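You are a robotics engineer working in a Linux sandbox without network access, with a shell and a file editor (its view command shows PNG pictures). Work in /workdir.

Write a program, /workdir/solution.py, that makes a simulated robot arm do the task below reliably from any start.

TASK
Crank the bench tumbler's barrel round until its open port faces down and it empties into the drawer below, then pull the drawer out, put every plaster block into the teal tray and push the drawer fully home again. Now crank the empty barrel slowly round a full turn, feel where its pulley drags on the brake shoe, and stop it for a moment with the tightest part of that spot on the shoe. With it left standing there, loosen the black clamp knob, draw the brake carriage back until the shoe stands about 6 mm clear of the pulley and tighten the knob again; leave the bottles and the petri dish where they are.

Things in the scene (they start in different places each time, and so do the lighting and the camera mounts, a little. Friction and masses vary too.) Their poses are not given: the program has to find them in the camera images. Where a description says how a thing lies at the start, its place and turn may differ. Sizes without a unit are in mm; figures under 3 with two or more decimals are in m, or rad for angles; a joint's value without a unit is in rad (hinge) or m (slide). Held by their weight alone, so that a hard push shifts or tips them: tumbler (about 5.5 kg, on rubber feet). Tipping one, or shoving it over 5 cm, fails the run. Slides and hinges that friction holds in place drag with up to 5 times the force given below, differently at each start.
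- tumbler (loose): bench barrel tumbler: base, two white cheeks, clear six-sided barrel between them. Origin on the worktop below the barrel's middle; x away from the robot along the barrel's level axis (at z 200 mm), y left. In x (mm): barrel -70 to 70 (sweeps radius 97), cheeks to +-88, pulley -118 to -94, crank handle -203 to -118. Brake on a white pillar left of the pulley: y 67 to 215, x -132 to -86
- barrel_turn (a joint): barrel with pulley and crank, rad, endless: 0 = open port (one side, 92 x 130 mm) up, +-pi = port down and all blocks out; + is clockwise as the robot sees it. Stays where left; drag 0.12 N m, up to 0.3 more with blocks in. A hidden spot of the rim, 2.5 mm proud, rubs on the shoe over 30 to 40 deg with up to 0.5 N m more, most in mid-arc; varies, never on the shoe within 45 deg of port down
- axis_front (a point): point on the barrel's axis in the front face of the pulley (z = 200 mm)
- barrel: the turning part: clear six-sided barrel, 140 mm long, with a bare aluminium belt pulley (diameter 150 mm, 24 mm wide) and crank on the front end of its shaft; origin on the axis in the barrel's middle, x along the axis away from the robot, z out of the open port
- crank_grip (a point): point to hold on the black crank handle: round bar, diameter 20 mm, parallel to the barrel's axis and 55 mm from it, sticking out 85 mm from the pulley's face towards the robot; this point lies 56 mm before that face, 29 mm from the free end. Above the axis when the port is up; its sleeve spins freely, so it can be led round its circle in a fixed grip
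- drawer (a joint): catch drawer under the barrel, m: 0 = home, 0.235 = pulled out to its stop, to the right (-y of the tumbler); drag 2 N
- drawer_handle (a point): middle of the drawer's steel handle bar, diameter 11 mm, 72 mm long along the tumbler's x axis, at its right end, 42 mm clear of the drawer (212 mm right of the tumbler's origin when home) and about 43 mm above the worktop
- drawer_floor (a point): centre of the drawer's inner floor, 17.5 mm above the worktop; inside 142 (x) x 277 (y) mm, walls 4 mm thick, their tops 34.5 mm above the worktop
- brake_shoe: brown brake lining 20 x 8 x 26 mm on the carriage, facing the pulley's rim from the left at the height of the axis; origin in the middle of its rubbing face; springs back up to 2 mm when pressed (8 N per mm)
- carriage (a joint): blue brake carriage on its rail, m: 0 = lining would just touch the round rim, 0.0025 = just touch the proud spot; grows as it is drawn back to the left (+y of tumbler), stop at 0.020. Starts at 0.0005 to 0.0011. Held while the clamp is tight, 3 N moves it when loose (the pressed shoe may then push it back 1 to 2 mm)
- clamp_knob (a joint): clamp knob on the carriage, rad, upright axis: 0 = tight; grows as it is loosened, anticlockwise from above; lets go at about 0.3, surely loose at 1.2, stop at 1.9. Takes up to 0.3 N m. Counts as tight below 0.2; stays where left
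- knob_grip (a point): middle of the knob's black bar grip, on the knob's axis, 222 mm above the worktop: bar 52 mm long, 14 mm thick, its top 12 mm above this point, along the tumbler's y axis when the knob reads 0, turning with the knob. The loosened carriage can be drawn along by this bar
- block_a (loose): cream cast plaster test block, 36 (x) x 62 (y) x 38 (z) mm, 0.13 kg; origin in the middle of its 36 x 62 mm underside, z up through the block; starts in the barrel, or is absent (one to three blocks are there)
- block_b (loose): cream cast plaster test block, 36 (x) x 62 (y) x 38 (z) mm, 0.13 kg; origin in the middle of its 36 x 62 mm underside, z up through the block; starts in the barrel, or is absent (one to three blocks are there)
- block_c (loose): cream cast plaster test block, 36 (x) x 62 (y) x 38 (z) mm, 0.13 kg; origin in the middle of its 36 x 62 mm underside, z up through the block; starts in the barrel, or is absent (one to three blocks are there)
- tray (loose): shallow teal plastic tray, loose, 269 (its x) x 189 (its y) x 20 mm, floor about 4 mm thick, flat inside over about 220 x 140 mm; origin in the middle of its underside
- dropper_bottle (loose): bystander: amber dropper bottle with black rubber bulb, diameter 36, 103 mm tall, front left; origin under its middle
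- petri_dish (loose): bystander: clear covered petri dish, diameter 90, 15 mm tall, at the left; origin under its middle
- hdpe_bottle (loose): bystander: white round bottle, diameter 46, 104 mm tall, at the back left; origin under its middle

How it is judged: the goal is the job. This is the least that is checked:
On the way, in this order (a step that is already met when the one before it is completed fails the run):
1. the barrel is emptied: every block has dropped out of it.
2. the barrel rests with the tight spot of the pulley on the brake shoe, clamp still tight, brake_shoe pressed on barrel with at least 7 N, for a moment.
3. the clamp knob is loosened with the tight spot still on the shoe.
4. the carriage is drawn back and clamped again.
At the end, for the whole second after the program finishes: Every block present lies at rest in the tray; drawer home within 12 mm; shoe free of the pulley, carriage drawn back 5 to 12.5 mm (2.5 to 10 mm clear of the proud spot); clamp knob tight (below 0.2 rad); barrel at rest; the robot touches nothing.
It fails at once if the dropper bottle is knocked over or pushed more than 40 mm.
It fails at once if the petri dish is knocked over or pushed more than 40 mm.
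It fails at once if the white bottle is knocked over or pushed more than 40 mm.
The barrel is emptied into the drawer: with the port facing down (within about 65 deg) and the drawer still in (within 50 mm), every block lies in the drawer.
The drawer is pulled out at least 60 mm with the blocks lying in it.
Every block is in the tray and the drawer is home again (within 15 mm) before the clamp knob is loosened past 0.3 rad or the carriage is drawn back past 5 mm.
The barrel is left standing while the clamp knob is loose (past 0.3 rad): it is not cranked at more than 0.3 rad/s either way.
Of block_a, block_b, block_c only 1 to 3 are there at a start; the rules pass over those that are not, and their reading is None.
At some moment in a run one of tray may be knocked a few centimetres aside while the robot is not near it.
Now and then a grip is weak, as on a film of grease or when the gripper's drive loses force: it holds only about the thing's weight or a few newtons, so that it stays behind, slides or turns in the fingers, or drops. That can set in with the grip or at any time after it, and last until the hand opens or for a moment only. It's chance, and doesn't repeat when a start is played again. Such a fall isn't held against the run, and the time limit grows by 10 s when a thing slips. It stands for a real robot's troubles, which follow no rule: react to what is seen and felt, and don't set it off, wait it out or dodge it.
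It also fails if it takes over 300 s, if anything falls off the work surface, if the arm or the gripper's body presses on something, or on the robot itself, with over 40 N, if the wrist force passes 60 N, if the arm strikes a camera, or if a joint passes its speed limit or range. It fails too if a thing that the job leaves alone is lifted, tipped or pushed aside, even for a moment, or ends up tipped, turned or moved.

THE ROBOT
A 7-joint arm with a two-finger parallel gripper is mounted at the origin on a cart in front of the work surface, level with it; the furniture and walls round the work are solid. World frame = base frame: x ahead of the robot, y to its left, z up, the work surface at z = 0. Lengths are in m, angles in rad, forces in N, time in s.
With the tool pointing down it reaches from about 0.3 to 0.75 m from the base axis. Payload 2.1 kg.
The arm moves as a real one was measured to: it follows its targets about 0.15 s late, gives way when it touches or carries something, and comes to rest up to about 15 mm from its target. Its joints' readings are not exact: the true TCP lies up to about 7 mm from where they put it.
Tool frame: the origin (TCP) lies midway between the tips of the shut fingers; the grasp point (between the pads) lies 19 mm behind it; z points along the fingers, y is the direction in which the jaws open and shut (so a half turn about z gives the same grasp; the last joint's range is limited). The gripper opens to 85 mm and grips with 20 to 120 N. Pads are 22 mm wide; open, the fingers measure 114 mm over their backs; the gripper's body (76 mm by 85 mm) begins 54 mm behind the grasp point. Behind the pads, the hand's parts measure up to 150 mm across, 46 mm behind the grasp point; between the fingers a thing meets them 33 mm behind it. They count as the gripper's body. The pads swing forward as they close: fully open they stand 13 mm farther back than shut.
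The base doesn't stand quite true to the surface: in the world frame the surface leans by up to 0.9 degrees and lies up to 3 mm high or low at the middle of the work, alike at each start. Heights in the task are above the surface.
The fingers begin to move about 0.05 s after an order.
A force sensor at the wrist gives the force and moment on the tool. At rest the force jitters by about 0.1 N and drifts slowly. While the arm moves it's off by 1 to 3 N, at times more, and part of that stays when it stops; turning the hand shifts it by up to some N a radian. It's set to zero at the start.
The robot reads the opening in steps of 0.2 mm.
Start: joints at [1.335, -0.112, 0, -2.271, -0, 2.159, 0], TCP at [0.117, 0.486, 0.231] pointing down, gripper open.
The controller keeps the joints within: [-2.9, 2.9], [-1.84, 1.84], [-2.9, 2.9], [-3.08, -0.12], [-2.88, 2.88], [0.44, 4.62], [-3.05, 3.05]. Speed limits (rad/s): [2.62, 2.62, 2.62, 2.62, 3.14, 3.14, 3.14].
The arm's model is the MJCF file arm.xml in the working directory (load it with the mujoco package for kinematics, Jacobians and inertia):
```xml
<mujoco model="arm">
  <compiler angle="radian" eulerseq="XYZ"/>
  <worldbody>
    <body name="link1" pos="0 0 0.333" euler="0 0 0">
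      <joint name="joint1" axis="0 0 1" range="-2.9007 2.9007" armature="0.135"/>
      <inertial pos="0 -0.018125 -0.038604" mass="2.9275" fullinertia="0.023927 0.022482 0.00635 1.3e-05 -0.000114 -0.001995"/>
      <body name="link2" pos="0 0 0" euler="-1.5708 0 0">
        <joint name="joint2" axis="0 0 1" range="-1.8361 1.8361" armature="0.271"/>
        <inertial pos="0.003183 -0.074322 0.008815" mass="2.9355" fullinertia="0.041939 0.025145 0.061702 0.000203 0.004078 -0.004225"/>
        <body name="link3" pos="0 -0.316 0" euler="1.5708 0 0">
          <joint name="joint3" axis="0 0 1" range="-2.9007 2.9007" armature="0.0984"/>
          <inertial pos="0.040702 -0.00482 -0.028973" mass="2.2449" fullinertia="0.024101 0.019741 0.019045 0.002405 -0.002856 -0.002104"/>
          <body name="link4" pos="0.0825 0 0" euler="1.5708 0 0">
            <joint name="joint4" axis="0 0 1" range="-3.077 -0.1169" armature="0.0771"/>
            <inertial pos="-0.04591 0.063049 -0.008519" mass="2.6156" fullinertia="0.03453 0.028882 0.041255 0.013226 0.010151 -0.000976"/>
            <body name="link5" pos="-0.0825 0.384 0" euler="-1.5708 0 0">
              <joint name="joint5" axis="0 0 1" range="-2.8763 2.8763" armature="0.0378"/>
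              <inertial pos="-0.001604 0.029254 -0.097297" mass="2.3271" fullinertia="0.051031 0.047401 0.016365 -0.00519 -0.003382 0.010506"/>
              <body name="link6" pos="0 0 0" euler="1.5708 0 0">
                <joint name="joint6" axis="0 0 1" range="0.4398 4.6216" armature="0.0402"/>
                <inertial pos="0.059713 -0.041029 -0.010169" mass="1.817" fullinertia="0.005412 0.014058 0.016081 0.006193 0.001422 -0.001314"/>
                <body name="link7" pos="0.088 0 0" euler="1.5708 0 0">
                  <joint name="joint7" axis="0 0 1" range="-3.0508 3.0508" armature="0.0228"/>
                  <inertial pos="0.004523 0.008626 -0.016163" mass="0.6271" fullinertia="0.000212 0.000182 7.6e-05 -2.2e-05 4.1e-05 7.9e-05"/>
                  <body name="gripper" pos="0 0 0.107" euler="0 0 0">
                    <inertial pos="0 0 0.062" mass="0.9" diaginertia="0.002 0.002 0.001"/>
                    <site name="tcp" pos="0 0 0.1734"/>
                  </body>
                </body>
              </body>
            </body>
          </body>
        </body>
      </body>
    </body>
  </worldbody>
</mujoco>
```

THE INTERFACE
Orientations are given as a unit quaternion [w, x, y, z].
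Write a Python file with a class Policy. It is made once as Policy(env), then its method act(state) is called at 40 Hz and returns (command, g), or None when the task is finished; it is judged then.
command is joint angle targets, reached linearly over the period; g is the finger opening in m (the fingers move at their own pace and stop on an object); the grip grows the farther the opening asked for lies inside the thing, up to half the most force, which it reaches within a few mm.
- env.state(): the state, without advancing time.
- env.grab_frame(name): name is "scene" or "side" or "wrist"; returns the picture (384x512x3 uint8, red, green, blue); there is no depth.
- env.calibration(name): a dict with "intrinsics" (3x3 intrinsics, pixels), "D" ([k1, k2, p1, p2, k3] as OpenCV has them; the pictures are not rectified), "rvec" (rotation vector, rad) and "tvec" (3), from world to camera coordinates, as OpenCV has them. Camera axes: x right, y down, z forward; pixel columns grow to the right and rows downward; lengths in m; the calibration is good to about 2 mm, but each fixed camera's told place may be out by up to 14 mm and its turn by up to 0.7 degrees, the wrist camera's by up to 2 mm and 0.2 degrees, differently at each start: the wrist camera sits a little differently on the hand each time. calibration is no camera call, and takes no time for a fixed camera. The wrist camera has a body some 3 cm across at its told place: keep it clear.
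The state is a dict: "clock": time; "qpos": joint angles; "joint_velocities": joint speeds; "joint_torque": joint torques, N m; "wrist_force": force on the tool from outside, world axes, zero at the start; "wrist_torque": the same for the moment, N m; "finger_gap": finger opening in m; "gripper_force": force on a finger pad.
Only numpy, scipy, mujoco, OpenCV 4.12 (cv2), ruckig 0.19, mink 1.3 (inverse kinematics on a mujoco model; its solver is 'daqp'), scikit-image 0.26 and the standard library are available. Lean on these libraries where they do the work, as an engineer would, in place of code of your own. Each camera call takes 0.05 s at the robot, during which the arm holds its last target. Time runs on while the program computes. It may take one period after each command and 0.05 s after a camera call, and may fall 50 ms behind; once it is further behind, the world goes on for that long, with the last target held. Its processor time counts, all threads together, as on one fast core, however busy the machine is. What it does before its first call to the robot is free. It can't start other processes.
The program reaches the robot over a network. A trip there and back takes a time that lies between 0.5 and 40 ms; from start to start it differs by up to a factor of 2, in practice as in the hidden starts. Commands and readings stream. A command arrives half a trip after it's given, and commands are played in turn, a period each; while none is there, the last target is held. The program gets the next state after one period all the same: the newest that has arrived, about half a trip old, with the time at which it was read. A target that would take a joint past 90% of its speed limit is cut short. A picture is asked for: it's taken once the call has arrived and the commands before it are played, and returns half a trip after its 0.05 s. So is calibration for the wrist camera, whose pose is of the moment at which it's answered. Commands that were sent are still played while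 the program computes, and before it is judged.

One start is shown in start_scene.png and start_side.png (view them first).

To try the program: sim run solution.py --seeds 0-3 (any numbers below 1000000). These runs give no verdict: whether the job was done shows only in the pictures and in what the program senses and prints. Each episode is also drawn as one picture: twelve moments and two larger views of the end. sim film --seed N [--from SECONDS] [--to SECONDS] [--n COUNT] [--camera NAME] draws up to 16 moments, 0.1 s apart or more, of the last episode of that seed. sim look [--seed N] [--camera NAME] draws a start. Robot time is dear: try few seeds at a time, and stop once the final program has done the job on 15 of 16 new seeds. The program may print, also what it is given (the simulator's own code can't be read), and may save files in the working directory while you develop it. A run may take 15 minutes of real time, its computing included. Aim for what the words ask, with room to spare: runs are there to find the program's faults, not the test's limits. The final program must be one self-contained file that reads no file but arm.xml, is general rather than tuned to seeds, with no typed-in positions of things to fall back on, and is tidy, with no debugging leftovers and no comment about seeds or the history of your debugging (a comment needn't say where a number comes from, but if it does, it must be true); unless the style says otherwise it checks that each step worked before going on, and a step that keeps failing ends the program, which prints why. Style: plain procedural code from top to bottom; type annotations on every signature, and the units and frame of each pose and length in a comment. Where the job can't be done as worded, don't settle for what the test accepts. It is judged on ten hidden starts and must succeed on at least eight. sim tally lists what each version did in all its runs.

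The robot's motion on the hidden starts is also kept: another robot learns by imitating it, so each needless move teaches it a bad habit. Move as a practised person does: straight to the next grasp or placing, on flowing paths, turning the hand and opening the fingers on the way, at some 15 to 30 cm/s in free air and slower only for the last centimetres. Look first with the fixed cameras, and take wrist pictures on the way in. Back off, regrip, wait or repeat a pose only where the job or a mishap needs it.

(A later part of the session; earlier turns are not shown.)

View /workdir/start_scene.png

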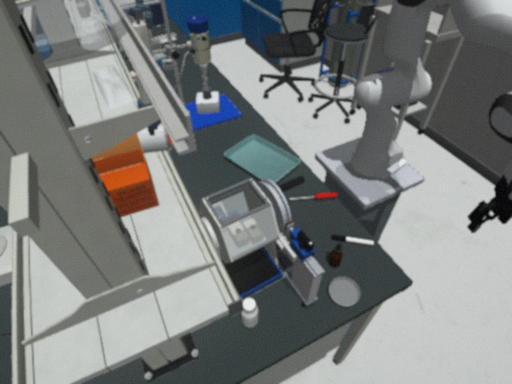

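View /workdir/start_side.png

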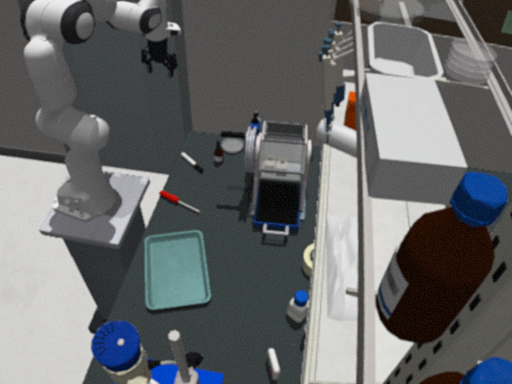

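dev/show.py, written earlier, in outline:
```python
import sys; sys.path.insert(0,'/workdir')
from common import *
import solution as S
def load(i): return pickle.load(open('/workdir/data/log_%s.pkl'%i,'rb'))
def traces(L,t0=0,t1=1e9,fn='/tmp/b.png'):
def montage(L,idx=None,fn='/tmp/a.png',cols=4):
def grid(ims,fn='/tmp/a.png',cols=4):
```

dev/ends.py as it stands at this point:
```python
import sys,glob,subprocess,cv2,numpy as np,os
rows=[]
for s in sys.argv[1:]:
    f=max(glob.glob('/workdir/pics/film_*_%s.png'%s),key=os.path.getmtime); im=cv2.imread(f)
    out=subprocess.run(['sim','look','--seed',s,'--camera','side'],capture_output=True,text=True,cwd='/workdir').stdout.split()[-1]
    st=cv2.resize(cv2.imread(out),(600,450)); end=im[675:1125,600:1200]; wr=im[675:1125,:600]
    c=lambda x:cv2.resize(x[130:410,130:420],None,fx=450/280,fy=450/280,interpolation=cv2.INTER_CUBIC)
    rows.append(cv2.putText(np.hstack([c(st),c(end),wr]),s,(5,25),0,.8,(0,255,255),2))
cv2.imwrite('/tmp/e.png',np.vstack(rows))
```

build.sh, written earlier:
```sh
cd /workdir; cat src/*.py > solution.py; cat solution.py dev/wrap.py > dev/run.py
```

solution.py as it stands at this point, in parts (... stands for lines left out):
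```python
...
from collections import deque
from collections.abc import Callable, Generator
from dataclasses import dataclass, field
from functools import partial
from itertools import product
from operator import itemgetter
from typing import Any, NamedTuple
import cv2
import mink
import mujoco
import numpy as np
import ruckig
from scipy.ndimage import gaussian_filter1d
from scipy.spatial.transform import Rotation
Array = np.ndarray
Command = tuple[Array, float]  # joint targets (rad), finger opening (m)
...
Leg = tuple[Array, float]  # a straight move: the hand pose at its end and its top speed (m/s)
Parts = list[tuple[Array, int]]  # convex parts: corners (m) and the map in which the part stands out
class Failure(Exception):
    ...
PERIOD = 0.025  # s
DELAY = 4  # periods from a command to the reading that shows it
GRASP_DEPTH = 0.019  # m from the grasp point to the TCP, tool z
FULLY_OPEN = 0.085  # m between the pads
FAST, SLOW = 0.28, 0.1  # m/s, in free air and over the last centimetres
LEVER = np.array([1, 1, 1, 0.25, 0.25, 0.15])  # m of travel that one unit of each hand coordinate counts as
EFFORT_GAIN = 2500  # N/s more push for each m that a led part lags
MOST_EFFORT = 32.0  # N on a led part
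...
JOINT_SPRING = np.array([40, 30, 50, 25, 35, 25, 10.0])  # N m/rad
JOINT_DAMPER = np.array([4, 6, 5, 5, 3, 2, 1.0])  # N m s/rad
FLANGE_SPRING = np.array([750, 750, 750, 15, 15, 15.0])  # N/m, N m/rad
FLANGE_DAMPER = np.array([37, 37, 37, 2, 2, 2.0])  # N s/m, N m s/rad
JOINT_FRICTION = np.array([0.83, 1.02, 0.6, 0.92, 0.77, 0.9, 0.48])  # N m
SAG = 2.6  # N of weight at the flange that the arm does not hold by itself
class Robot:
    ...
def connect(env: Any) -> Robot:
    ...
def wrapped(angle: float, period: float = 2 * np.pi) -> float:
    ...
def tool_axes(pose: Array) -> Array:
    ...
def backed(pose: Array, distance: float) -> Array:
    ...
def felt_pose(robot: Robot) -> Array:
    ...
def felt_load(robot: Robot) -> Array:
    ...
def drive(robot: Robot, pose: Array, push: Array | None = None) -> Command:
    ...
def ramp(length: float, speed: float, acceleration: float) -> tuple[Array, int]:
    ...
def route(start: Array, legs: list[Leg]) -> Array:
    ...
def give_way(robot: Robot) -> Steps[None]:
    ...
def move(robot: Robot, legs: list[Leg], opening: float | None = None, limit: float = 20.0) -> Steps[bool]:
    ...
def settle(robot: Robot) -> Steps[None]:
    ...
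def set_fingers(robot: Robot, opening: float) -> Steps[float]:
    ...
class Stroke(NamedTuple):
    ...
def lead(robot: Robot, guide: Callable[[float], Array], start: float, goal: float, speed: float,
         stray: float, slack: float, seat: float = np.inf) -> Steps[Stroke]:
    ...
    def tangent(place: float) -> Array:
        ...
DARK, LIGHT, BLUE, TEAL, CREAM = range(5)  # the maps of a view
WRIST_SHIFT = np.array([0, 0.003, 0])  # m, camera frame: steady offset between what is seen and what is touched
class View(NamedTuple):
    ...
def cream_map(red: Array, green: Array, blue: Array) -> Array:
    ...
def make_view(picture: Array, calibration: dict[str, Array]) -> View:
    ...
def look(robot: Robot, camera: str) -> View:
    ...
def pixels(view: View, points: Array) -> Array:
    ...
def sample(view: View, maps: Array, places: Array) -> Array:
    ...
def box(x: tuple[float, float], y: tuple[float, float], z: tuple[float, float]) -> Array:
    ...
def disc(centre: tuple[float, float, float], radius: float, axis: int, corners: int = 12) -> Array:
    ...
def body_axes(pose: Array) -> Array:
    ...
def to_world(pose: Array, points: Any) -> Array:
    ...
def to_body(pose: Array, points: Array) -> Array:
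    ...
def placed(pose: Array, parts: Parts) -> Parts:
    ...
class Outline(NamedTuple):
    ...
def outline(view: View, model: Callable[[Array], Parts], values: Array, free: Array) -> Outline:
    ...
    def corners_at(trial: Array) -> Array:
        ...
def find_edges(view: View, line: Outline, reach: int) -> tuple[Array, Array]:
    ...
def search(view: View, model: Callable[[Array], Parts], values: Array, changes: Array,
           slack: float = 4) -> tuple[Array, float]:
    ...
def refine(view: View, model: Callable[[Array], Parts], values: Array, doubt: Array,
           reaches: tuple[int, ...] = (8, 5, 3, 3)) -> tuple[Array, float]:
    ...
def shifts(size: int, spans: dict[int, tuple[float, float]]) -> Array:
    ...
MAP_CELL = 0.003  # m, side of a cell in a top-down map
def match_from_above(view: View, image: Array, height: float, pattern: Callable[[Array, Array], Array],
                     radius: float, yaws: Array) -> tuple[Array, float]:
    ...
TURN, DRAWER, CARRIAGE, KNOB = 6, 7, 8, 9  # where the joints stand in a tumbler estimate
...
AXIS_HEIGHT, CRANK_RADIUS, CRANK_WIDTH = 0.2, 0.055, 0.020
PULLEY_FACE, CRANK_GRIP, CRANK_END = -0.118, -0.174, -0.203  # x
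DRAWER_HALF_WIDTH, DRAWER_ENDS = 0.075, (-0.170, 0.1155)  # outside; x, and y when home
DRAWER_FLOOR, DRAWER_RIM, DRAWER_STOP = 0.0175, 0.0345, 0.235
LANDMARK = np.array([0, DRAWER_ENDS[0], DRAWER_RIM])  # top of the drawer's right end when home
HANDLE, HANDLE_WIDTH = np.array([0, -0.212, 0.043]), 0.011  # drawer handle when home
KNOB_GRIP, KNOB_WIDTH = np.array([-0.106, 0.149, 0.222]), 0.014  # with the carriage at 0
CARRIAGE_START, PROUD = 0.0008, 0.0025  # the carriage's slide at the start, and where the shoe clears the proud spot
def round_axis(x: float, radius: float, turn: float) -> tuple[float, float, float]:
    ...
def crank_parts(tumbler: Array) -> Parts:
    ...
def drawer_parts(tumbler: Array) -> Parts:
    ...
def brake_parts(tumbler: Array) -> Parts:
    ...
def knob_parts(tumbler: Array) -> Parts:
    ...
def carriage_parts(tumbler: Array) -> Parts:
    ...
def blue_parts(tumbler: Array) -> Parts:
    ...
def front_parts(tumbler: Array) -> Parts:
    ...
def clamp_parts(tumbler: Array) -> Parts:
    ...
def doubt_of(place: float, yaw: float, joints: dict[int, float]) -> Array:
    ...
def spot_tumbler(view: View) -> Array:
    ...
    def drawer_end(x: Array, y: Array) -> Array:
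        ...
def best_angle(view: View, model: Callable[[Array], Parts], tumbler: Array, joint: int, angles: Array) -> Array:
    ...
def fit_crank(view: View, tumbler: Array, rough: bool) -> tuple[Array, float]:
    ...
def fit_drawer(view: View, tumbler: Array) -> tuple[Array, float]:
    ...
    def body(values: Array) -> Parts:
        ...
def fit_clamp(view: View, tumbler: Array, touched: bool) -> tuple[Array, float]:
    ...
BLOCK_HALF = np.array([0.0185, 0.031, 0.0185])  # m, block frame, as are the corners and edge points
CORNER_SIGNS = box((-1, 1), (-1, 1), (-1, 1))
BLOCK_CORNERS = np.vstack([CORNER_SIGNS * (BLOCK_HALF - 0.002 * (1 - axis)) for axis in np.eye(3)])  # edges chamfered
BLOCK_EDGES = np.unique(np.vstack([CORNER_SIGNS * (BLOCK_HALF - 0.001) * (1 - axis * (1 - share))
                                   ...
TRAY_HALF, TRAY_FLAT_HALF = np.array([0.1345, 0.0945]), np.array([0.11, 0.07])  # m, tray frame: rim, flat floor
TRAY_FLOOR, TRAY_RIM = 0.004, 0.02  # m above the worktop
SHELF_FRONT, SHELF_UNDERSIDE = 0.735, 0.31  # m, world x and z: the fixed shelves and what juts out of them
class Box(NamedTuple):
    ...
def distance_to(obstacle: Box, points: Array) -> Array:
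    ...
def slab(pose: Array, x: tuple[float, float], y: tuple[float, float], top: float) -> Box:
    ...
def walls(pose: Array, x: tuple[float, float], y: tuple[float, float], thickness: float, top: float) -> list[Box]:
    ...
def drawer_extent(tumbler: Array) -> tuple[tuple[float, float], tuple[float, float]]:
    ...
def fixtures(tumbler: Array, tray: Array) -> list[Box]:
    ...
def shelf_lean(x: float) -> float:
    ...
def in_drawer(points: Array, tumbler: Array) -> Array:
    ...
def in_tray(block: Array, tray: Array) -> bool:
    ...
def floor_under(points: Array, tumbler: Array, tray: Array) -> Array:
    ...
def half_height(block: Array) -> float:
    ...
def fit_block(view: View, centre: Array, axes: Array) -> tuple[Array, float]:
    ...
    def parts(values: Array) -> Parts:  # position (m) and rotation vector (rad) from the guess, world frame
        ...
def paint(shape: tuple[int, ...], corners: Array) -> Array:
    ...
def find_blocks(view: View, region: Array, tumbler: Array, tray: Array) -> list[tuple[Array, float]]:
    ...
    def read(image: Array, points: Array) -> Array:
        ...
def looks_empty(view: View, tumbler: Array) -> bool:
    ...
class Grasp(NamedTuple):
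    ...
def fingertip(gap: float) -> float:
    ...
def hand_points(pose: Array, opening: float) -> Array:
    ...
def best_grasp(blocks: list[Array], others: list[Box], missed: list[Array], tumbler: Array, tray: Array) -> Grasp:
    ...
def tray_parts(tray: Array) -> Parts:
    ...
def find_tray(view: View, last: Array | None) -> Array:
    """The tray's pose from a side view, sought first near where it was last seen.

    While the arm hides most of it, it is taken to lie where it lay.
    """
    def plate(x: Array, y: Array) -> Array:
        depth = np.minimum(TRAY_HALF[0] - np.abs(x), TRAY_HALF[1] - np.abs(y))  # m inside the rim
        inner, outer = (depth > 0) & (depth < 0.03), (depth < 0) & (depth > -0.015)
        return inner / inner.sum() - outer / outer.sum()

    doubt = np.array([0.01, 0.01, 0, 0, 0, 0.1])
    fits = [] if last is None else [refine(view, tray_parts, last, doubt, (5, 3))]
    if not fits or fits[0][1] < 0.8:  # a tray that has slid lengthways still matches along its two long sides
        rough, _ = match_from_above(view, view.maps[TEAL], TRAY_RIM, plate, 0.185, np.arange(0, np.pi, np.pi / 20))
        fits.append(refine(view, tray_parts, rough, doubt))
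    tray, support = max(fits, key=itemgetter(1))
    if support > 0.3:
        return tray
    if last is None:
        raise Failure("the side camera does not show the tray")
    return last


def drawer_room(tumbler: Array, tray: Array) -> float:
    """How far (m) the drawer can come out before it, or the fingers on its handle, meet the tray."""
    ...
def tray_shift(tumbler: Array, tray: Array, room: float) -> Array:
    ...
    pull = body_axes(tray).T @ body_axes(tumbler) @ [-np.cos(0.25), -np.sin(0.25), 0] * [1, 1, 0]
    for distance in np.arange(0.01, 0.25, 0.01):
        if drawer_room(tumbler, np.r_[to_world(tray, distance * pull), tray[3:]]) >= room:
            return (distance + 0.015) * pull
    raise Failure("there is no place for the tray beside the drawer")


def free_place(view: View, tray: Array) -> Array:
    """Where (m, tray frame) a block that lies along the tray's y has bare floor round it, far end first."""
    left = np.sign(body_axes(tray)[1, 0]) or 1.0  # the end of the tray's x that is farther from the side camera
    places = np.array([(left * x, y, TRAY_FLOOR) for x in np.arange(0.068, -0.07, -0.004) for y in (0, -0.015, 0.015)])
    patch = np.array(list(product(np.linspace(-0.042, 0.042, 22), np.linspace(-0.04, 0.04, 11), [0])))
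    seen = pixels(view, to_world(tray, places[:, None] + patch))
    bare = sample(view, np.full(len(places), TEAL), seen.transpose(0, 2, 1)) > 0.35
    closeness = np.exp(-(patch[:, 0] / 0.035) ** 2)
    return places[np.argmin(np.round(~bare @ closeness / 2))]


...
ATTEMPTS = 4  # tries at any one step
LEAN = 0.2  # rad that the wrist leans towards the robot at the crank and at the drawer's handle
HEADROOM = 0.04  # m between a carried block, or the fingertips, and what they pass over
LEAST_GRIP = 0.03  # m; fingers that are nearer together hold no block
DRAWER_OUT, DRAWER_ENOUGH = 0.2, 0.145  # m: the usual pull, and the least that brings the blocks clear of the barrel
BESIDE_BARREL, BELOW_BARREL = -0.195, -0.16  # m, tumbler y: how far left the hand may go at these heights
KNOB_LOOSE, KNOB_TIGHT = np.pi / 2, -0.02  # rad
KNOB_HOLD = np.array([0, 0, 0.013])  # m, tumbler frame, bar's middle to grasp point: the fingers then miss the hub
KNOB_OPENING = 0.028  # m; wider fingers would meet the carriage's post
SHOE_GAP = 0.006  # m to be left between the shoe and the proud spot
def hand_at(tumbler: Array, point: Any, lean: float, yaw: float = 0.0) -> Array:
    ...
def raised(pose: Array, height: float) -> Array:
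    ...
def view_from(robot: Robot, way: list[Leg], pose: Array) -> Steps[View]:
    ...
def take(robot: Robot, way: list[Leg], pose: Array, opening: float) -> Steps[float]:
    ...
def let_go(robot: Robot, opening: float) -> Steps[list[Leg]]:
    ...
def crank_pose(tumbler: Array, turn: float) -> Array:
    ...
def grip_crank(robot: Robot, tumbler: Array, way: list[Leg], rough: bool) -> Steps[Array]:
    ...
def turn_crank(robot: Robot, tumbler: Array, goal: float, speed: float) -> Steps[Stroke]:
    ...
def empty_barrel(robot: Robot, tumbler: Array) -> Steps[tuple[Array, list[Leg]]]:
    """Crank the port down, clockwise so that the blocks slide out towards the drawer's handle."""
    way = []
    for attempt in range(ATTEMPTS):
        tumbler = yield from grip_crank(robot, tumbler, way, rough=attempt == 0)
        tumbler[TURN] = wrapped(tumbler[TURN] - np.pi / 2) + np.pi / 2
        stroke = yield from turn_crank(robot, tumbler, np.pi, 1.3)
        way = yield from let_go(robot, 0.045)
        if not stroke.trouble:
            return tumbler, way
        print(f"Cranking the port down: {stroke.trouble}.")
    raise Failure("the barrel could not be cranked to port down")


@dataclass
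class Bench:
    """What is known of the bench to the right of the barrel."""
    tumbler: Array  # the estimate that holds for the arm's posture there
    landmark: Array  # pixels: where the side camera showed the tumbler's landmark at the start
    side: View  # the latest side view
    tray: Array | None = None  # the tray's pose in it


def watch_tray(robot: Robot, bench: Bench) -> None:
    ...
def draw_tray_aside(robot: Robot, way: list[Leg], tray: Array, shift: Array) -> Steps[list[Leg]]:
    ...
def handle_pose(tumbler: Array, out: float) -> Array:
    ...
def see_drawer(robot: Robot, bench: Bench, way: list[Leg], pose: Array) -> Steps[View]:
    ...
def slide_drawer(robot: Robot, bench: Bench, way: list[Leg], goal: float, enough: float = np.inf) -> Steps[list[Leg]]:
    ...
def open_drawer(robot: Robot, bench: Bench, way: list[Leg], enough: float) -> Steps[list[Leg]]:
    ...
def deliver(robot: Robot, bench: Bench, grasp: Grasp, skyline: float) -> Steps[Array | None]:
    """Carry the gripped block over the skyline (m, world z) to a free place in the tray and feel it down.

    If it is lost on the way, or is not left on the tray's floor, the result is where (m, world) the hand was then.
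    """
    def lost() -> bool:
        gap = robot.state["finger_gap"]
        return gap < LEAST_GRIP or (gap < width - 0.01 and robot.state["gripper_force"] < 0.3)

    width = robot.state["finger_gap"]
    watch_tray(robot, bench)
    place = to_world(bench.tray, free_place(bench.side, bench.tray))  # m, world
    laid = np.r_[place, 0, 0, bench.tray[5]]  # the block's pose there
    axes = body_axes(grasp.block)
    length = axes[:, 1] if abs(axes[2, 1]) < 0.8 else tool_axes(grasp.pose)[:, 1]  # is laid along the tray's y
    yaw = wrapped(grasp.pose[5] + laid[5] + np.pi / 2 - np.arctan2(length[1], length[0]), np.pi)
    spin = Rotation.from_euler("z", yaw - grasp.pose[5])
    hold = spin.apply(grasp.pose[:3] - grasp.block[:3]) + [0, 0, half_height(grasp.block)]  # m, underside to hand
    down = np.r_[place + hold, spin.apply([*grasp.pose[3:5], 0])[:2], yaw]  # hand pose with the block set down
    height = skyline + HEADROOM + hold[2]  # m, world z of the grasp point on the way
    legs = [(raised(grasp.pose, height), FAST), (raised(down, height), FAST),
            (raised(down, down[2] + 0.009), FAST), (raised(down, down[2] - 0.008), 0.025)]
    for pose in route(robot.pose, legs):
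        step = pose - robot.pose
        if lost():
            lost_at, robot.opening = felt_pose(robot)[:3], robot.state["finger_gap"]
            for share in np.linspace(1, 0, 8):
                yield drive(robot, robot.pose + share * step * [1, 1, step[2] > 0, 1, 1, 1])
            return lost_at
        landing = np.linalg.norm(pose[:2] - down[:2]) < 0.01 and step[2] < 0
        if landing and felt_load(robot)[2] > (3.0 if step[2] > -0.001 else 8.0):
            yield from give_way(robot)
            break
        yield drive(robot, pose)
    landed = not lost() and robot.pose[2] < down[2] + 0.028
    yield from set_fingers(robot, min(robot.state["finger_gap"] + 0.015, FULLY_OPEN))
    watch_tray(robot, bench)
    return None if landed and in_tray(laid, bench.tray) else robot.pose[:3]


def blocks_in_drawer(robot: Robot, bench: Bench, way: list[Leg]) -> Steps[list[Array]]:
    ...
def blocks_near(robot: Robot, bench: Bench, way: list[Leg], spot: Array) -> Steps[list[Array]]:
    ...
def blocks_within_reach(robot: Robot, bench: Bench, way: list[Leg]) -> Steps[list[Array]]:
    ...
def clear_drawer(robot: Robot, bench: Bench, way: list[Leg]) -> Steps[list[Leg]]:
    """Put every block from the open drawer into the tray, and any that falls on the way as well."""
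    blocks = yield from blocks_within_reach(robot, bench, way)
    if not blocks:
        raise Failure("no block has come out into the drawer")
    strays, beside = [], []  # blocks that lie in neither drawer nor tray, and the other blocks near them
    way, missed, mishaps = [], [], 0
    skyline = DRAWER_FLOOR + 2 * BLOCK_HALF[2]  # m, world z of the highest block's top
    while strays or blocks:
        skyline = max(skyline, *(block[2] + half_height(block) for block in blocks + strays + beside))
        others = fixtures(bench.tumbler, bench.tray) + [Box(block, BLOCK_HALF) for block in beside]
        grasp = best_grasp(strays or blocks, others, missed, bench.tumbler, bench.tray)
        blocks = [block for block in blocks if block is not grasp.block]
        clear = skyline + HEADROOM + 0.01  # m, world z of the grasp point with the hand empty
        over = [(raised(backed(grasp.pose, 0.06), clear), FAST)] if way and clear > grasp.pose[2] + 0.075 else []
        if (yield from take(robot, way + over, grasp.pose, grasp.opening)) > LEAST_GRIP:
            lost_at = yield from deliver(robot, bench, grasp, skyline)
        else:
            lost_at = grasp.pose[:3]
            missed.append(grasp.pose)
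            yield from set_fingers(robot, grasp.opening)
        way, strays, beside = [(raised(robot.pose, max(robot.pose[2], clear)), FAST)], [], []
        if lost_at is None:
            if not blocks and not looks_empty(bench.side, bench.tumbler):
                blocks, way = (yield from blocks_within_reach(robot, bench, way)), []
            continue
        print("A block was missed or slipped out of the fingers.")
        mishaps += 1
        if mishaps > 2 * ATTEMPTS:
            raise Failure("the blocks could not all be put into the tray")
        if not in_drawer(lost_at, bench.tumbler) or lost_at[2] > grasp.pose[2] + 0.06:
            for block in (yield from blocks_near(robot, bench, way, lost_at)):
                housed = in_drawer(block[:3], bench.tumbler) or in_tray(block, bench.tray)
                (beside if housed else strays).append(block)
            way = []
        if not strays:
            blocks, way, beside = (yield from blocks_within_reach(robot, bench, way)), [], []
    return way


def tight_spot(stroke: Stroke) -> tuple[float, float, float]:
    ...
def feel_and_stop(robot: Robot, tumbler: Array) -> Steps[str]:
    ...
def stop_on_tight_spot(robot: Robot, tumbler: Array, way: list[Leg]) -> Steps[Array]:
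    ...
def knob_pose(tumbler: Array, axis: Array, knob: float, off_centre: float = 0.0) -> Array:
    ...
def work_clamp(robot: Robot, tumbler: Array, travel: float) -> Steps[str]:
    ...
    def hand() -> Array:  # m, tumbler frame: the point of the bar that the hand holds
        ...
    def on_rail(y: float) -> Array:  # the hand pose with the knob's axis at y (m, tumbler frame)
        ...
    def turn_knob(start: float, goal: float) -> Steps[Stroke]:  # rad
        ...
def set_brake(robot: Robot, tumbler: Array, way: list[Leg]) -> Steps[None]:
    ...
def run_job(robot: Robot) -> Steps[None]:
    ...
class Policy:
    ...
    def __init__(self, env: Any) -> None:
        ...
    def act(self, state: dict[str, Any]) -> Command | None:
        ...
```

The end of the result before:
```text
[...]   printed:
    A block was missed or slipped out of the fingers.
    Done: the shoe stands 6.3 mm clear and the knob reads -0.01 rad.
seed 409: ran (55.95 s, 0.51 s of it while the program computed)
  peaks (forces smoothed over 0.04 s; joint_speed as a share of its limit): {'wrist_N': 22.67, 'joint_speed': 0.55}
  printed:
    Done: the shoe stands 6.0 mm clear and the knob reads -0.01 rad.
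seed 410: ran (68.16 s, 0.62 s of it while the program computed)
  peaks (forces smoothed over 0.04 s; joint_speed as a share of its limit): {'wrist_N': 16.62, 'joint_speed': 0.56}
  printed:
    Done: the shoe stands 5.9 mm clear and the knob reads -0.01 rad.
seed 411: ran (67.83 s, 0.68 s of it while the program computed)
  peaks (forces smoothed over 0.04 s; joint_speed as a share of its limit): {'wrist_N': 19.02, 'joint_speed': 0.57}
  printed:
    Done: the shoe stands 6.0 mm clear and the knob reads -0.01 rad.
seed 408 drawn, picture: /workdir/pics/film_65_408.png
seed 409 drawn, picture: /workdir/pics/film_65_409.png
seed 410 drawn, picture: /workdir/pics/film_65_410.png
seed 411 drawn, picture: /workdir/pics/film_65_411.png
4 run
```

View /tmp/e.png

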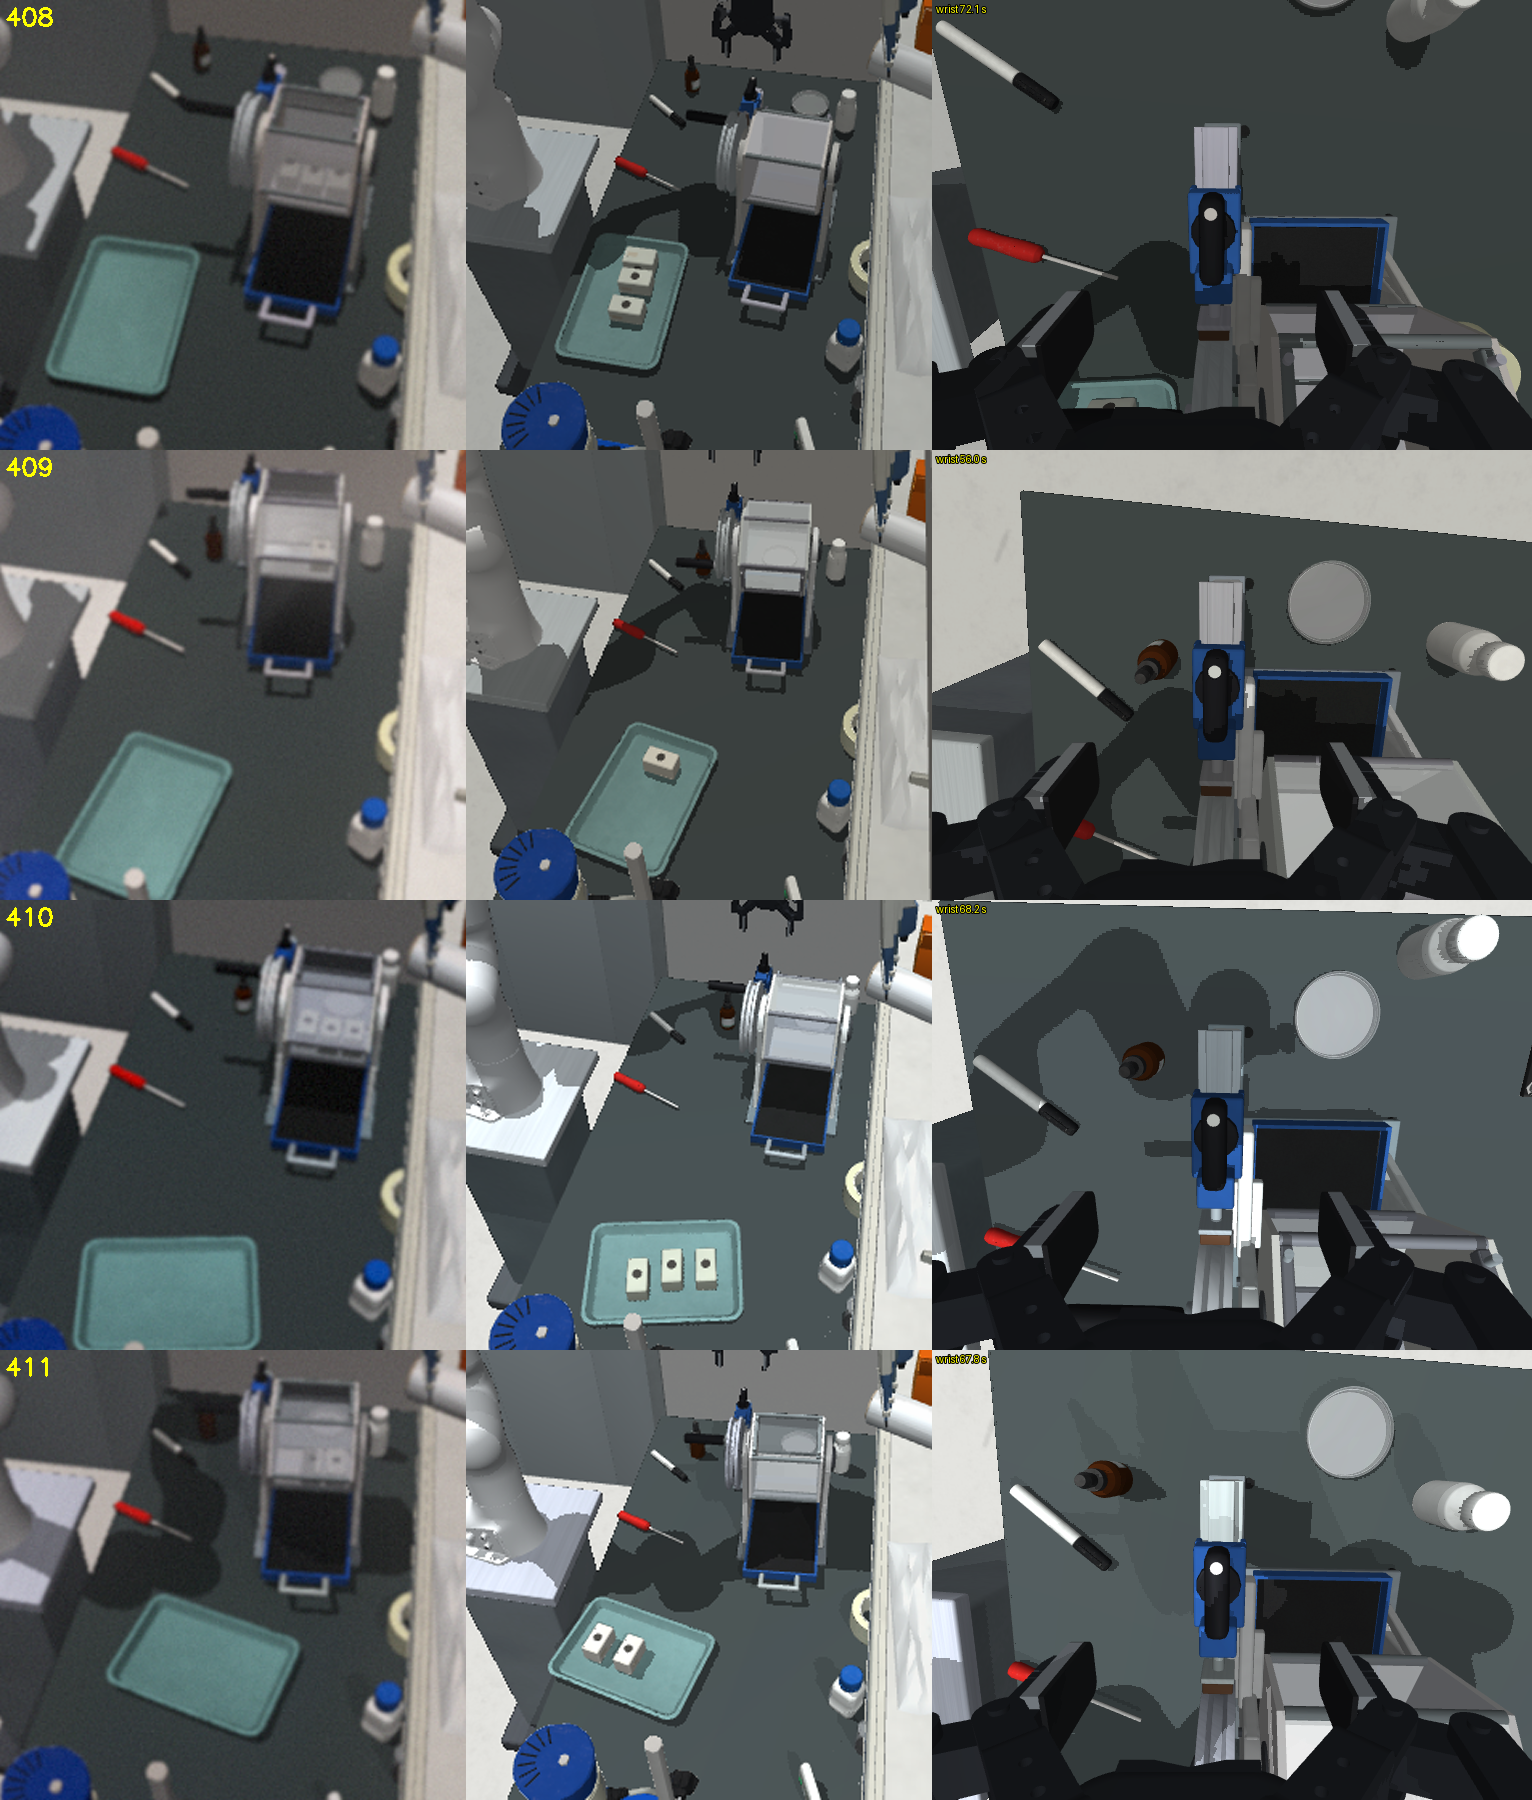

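```bash
cd /workdir && sim film --seed 408 --from 15 --to 37.5 --n 16 --camera wrist
```

```text
picture: /workdir/pics/part_4_408.png
```

View /workdir/pics/part_4_408.png

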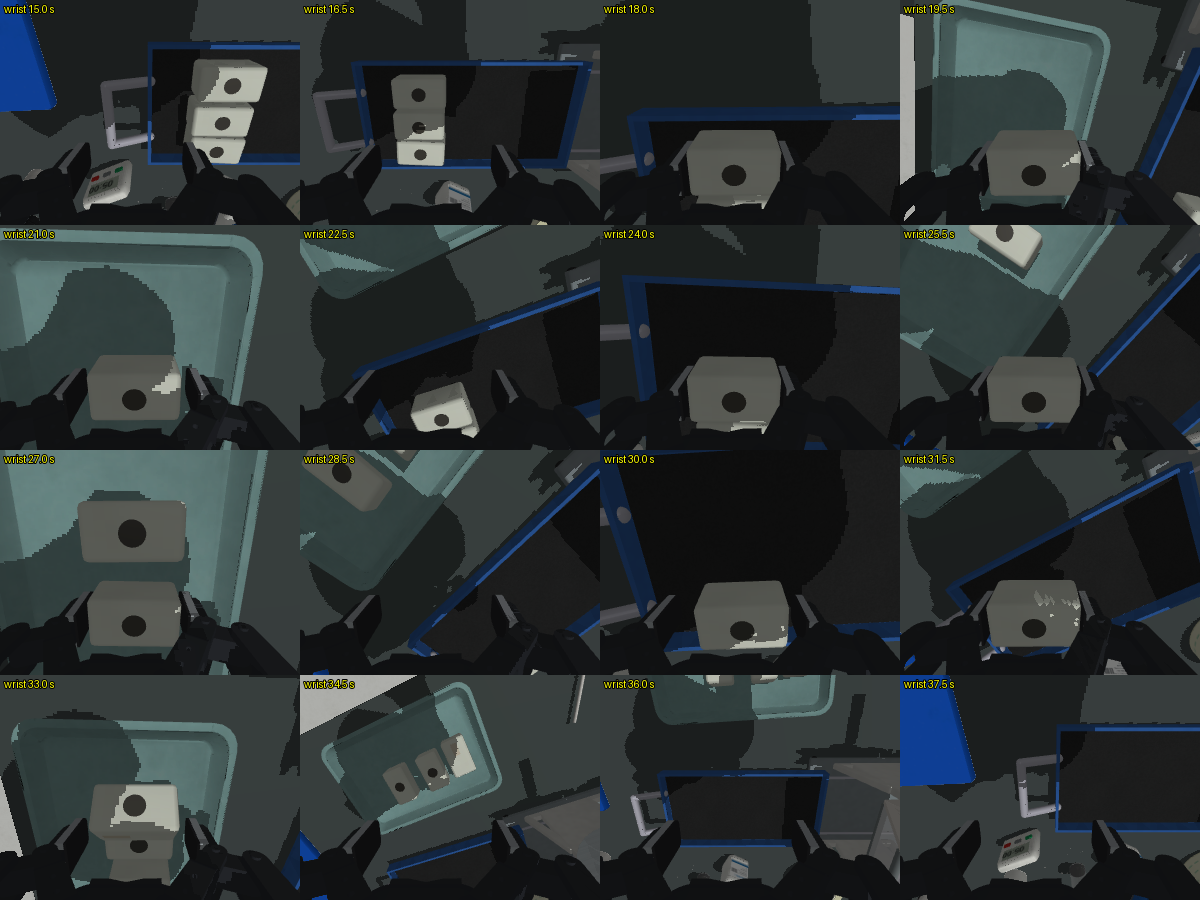

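```bash
cd /workdir && python - <<'E'
def sub(fn, pairs):
    s=open(fn).read()
    for a,b in pairs:
        assert s.count(a)==1,(fn,a,s.count(a))
        s=s.replace(a,b)
    open(fn,'w').write(s)
s=open('src/40_blocks.py').read()
a=s.index('def free_place')
s=s[:a]+'''def tray_load(block: Array, tray: Array) -> Box:
    """A block in the tray as an obstacle in the tray's frame, so that it goes along when the tray is knocked."""
    return Box(np.r_[to_body(tray, block[:3]), block[3:5], block[5] - tray[5]], BLOCK_HALF)


def free_place(loads: list[Box]) -> Array:
    """The place (m, tray frame) nearest the middle where a block along the tray's y has room beside those there."""
    places = np.array(list(product(sorted(0.004 * np.arange(-17, 18), key=abs), (0, -0.015, 0.015), [TRAY_FLOOR])))
    patch = np.array(list(product(np.linspace(-0.0185, 0.0185, 5), np.linspace(-0.05, 0.05, 9), [0.018])))  # and pads
    room = np.full(len(places), 0.028)  # m; more is of no use
    for load in loads:
        room = np.minimum(room, distance_to(load, places[:, None] + patch).min(axis=1))
    return places[np.argmax(room)]


'''
open('src/40_blocks.py','w').write(s)
sub('src/40_blocks.py',[
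("""    if support > 0.3:
        return tray
    if last is None:
        raise Failure("the side camera does not show the tray")
    return last
""","""    if last is None:
        if support < 0.3:
            raise Failure("the side camera does not show the tray")
        return tray
    tray[5] = last[5] + wrapped(tray[5] - last[5], np.pi)  # its two ends look alike
    return last if support < 0.3 else tray
"""),
("[0.018])))  # and pads\n","[0.018])))\n"),
("    patch = np.array(list(product(np.linspace(-0.0185","    # The points (m, tray axes, from the place) that the block and the fingers at its ends take up.\n    patch = np.array(list(product(np.linspace(-0.0185"),
])
sub('src/50_job.py',[
("""    tray: Array | None = None  # the tray's pose in it
""","""    tray: Array | None = None  # the tray's pose in it
    loads: list[Box] = field(default_factory=list)  # the blocks in the tray, tray frame
"""),
("""    place = to_world(bench.tray, free_place(bench.side, bench.tray))  # m, world
    laid = np.r_[place, 0, 0, bench.tray[5]]  # the block's pose there
""","""    place = to_world(bench.tray, free_place(bench.loads))  # m, world
    laid = np.r_[place + [0, 0, BLOCK_HALF[2]], 0, 0, bench.tray[5]]  # the block's pose there
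"""),
("""(raised(down, height), FAST),
            (raised(down, down[2] + 0.009), FAST),""","""(raised(down, height), FAST), (raised(down, down[2] + 0.04), FAST),
            (raised(down, down[2] + 0.009), SLOW),"""),
("""    return None if landed and in_tray(laid, bench.tray) else robot.pose[:3]
""","""    if not (landed and in_tray(laid, bench.tray)):
        return robot.pose[:3]
    bench.loads.append(tray_load(laid, bench.tray))
    return None
"""),
("""                housed = in_drawer(block[:3], bench.tumbler) or in_tray(block, bench.tray)
""","""                if in_tray(block, bench.tray):
                    bench.loads.append(tray_load(block, bench.tray))
                housed = in_drawer(block[:3], bench.tumbler) or in_tray(block, bench.tray)
"""),
])
E
sh dev/build.sh; awk 'length>120{print FILENAME": "FNR": "$0}' solution.py; cd dev; python - <<'E'
from show import *
tray=np.array([.4,-.27,0,0,0,1.1]); loads=[]
for i in range(3):
    p=S.free_place(loads); print(p); loads.append(S.tray_load(np.r_[S.to_world(tray,p)+[0,0,.0185],0,0,tray[5]],tray))
rng=np.random.default_rng(0); R=[]
for k in range(200):
    loads=[S.Box(np.r_[rng.uniform(-.09,.09),rng.uniform(-.05,.05),.0225,0,0,rng.uniform(0,3.14)],S.BLOCK_HALF)]
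    for i in range(2):
        p=S.free_place(loads); b=S.Box(np.r_[p+[0,0,.0185],0,0,0],S.BLOCK_HALF)
        pts=b.pose[:3]+np.array(list(S.product(np.linspace(-.0185,.0185,9),np.linspace(-.031,.031,13),[0])))
        r=min(S.distance_to(l,pts).min() for l in loads); loads.append(b)
    R.append(r)
print('room for the last block after one dropped anywhere',np.percentile(R,[0,5,25,50]))
r=S.route(np.zeros(6),[(np.r_[.2,0,0,0,0,0],.28),(np.r_[.2,0,-.051,0,0,0],.28),(np.r_[.2,0,-.082,0,0,0],.1),(np.r_[.2,0,-.099,0,0,0],.025)])
print(np.c_[(r[1:,2]+.091)*1e3,-np.diff(r[:,2])*40][-60::3].round(3).tolist())
E
cd ..; sim run dev/run.py --seeds 408 | tee /tmp/o.txt; cd dev;  python show.py $(grep -o 'log [0-9]*' /tmp/o.txt | cut -c5-) 15 37 | sed -n 6,24p; python ends.py 408
```

View /tmp/b.png

View /tmp/e.png

```text
[0.    0.    0.004]
[-0.068  0.     0.004]
[0.068 0.    0.004]
room for the last block after one dropped anywhere [-0.0058 -0.0047 -0.001   0.011 ]
[[85.645, 0.079], [76.739, 0.135], [65.336, 0.157], [53.969, 0.145], [44.746, 0.112], [37.582, 0.093], [30.385, 0.097], [22.91, 0.1], [15.685, 0.092], [10.636, 0.052], [8.17, 0.029], [6.239, 0.025], [4.364, 0.025], [2.489, 0.025], [0.614, 0.025], [-1.261, 0.025], [-3.136, 0.025], [-5.011, 0.025], [-6.878, 0.025], [-7.96, 0.007]]
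seed 408: ran (71.98 s, 0.65 s of it while the program computed)
  peaks (forces smoothed over 0.04 s; joint_speed as a share of its limit): {'wrist_N': 19.41, 'joint_speed': 0.59}
  printed:
    log 15549
    [70.4] Done: the shoe stands 6.3 mm clear and the knob reads -0.01 rad.
seed 408 drawn, picture: /workdir/pics/film_66_408.png
1 run
 11.9 lead 0.000->0.200 end 0.2022 '' dur 1.8 drag med 7.4 max 9.6
 15.6 fit_drawer pic 4 [ 0.6151 -0.0415 -0.0016 -0.0024  0.0011 -0.0821  3.2365  0.2074  0.0008  0.    ] 0.8181818181818182 0.02s
 15.6 blocks pic 4 [([0.637, -0.276, 0.054, 1.502, -0.004, 1.253], 0.9), ([0.551, -0.335, 0.035, -0.0, 0.0, 3.039], 0.65), ([0.591, -0.338, 0.035, 0.0, -0.0, 3.029], 0.64)] 0.08s
 15.6 grasp [ 0.6366 -0.2756  0.0752 -0.037  -0.1126 -0.3176] 0.037 0.059 0.04s
 17.3 find_tray pic 5 [ 0.3451 -0.2671  0.      0.      0.      1.5764] 0.01s
 17.3 free_place pic 5 [0.    0.    0.004] 0.00s
 20.6 find_tray pic 6 [ 0.3456 -0.267   0.      0.      0.      1.5728] 0.06s
 20.6 grasp [ 0.5508 -0.3347  0.038  -0.     -0.     -0.1024] 0.062 0.084 0.02s
 24.0 find_tray pic 7 [ 0.3452 -0.267   0.      0.      0.      1.5776] 0.08s
 24.0 free_place pic 7 [-0.068  0.     0.004] 0.00s
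 27.5 find_tray pic 8 [ 0.3459 -0.2669  0.      0.      0.      1.5739] 0.08s
 27.5 grasp [ 0.5909 -0.338   0.0379 -0.     -0.     -0.1123] 0.062 0.084 0.02s
 31.0 find_tray pic 9 [ 0.3452 -0.2669  0.      0.      0.      1.5774] 0.00s
 31.0 free_place pic 9 [0.068 0.    0.004] 0.00s
 34.9 find_tray pic 10 [ 0.3455 -0.2667  0.      0.      0.      1.575 ] 0.00s
 37.5 fit_drawer pic 11 [ 0.617  -0.0417 -0.003  -0.0016  0.0014 -0.0792  3.2365  0.2057  0.0008  0.    ] 0.5114942528735632 0.02s
 39.0 lead 0.206->-0.007 end -0.0053 '' dur 1.8 drag med 7.7 max 15.4
 43.5 fit_crank pic 12 [ 0.6118 -0.0448  0.0021 -0.0064  0.0009 -0.0691  3.0849  0.      0.0008  0.    ] 0.5689655172413793 0.16s
 45.2 lead 3.085->9.368 end 9.3756 '' dur 11.0 drag med 10.4 max 19.6
```

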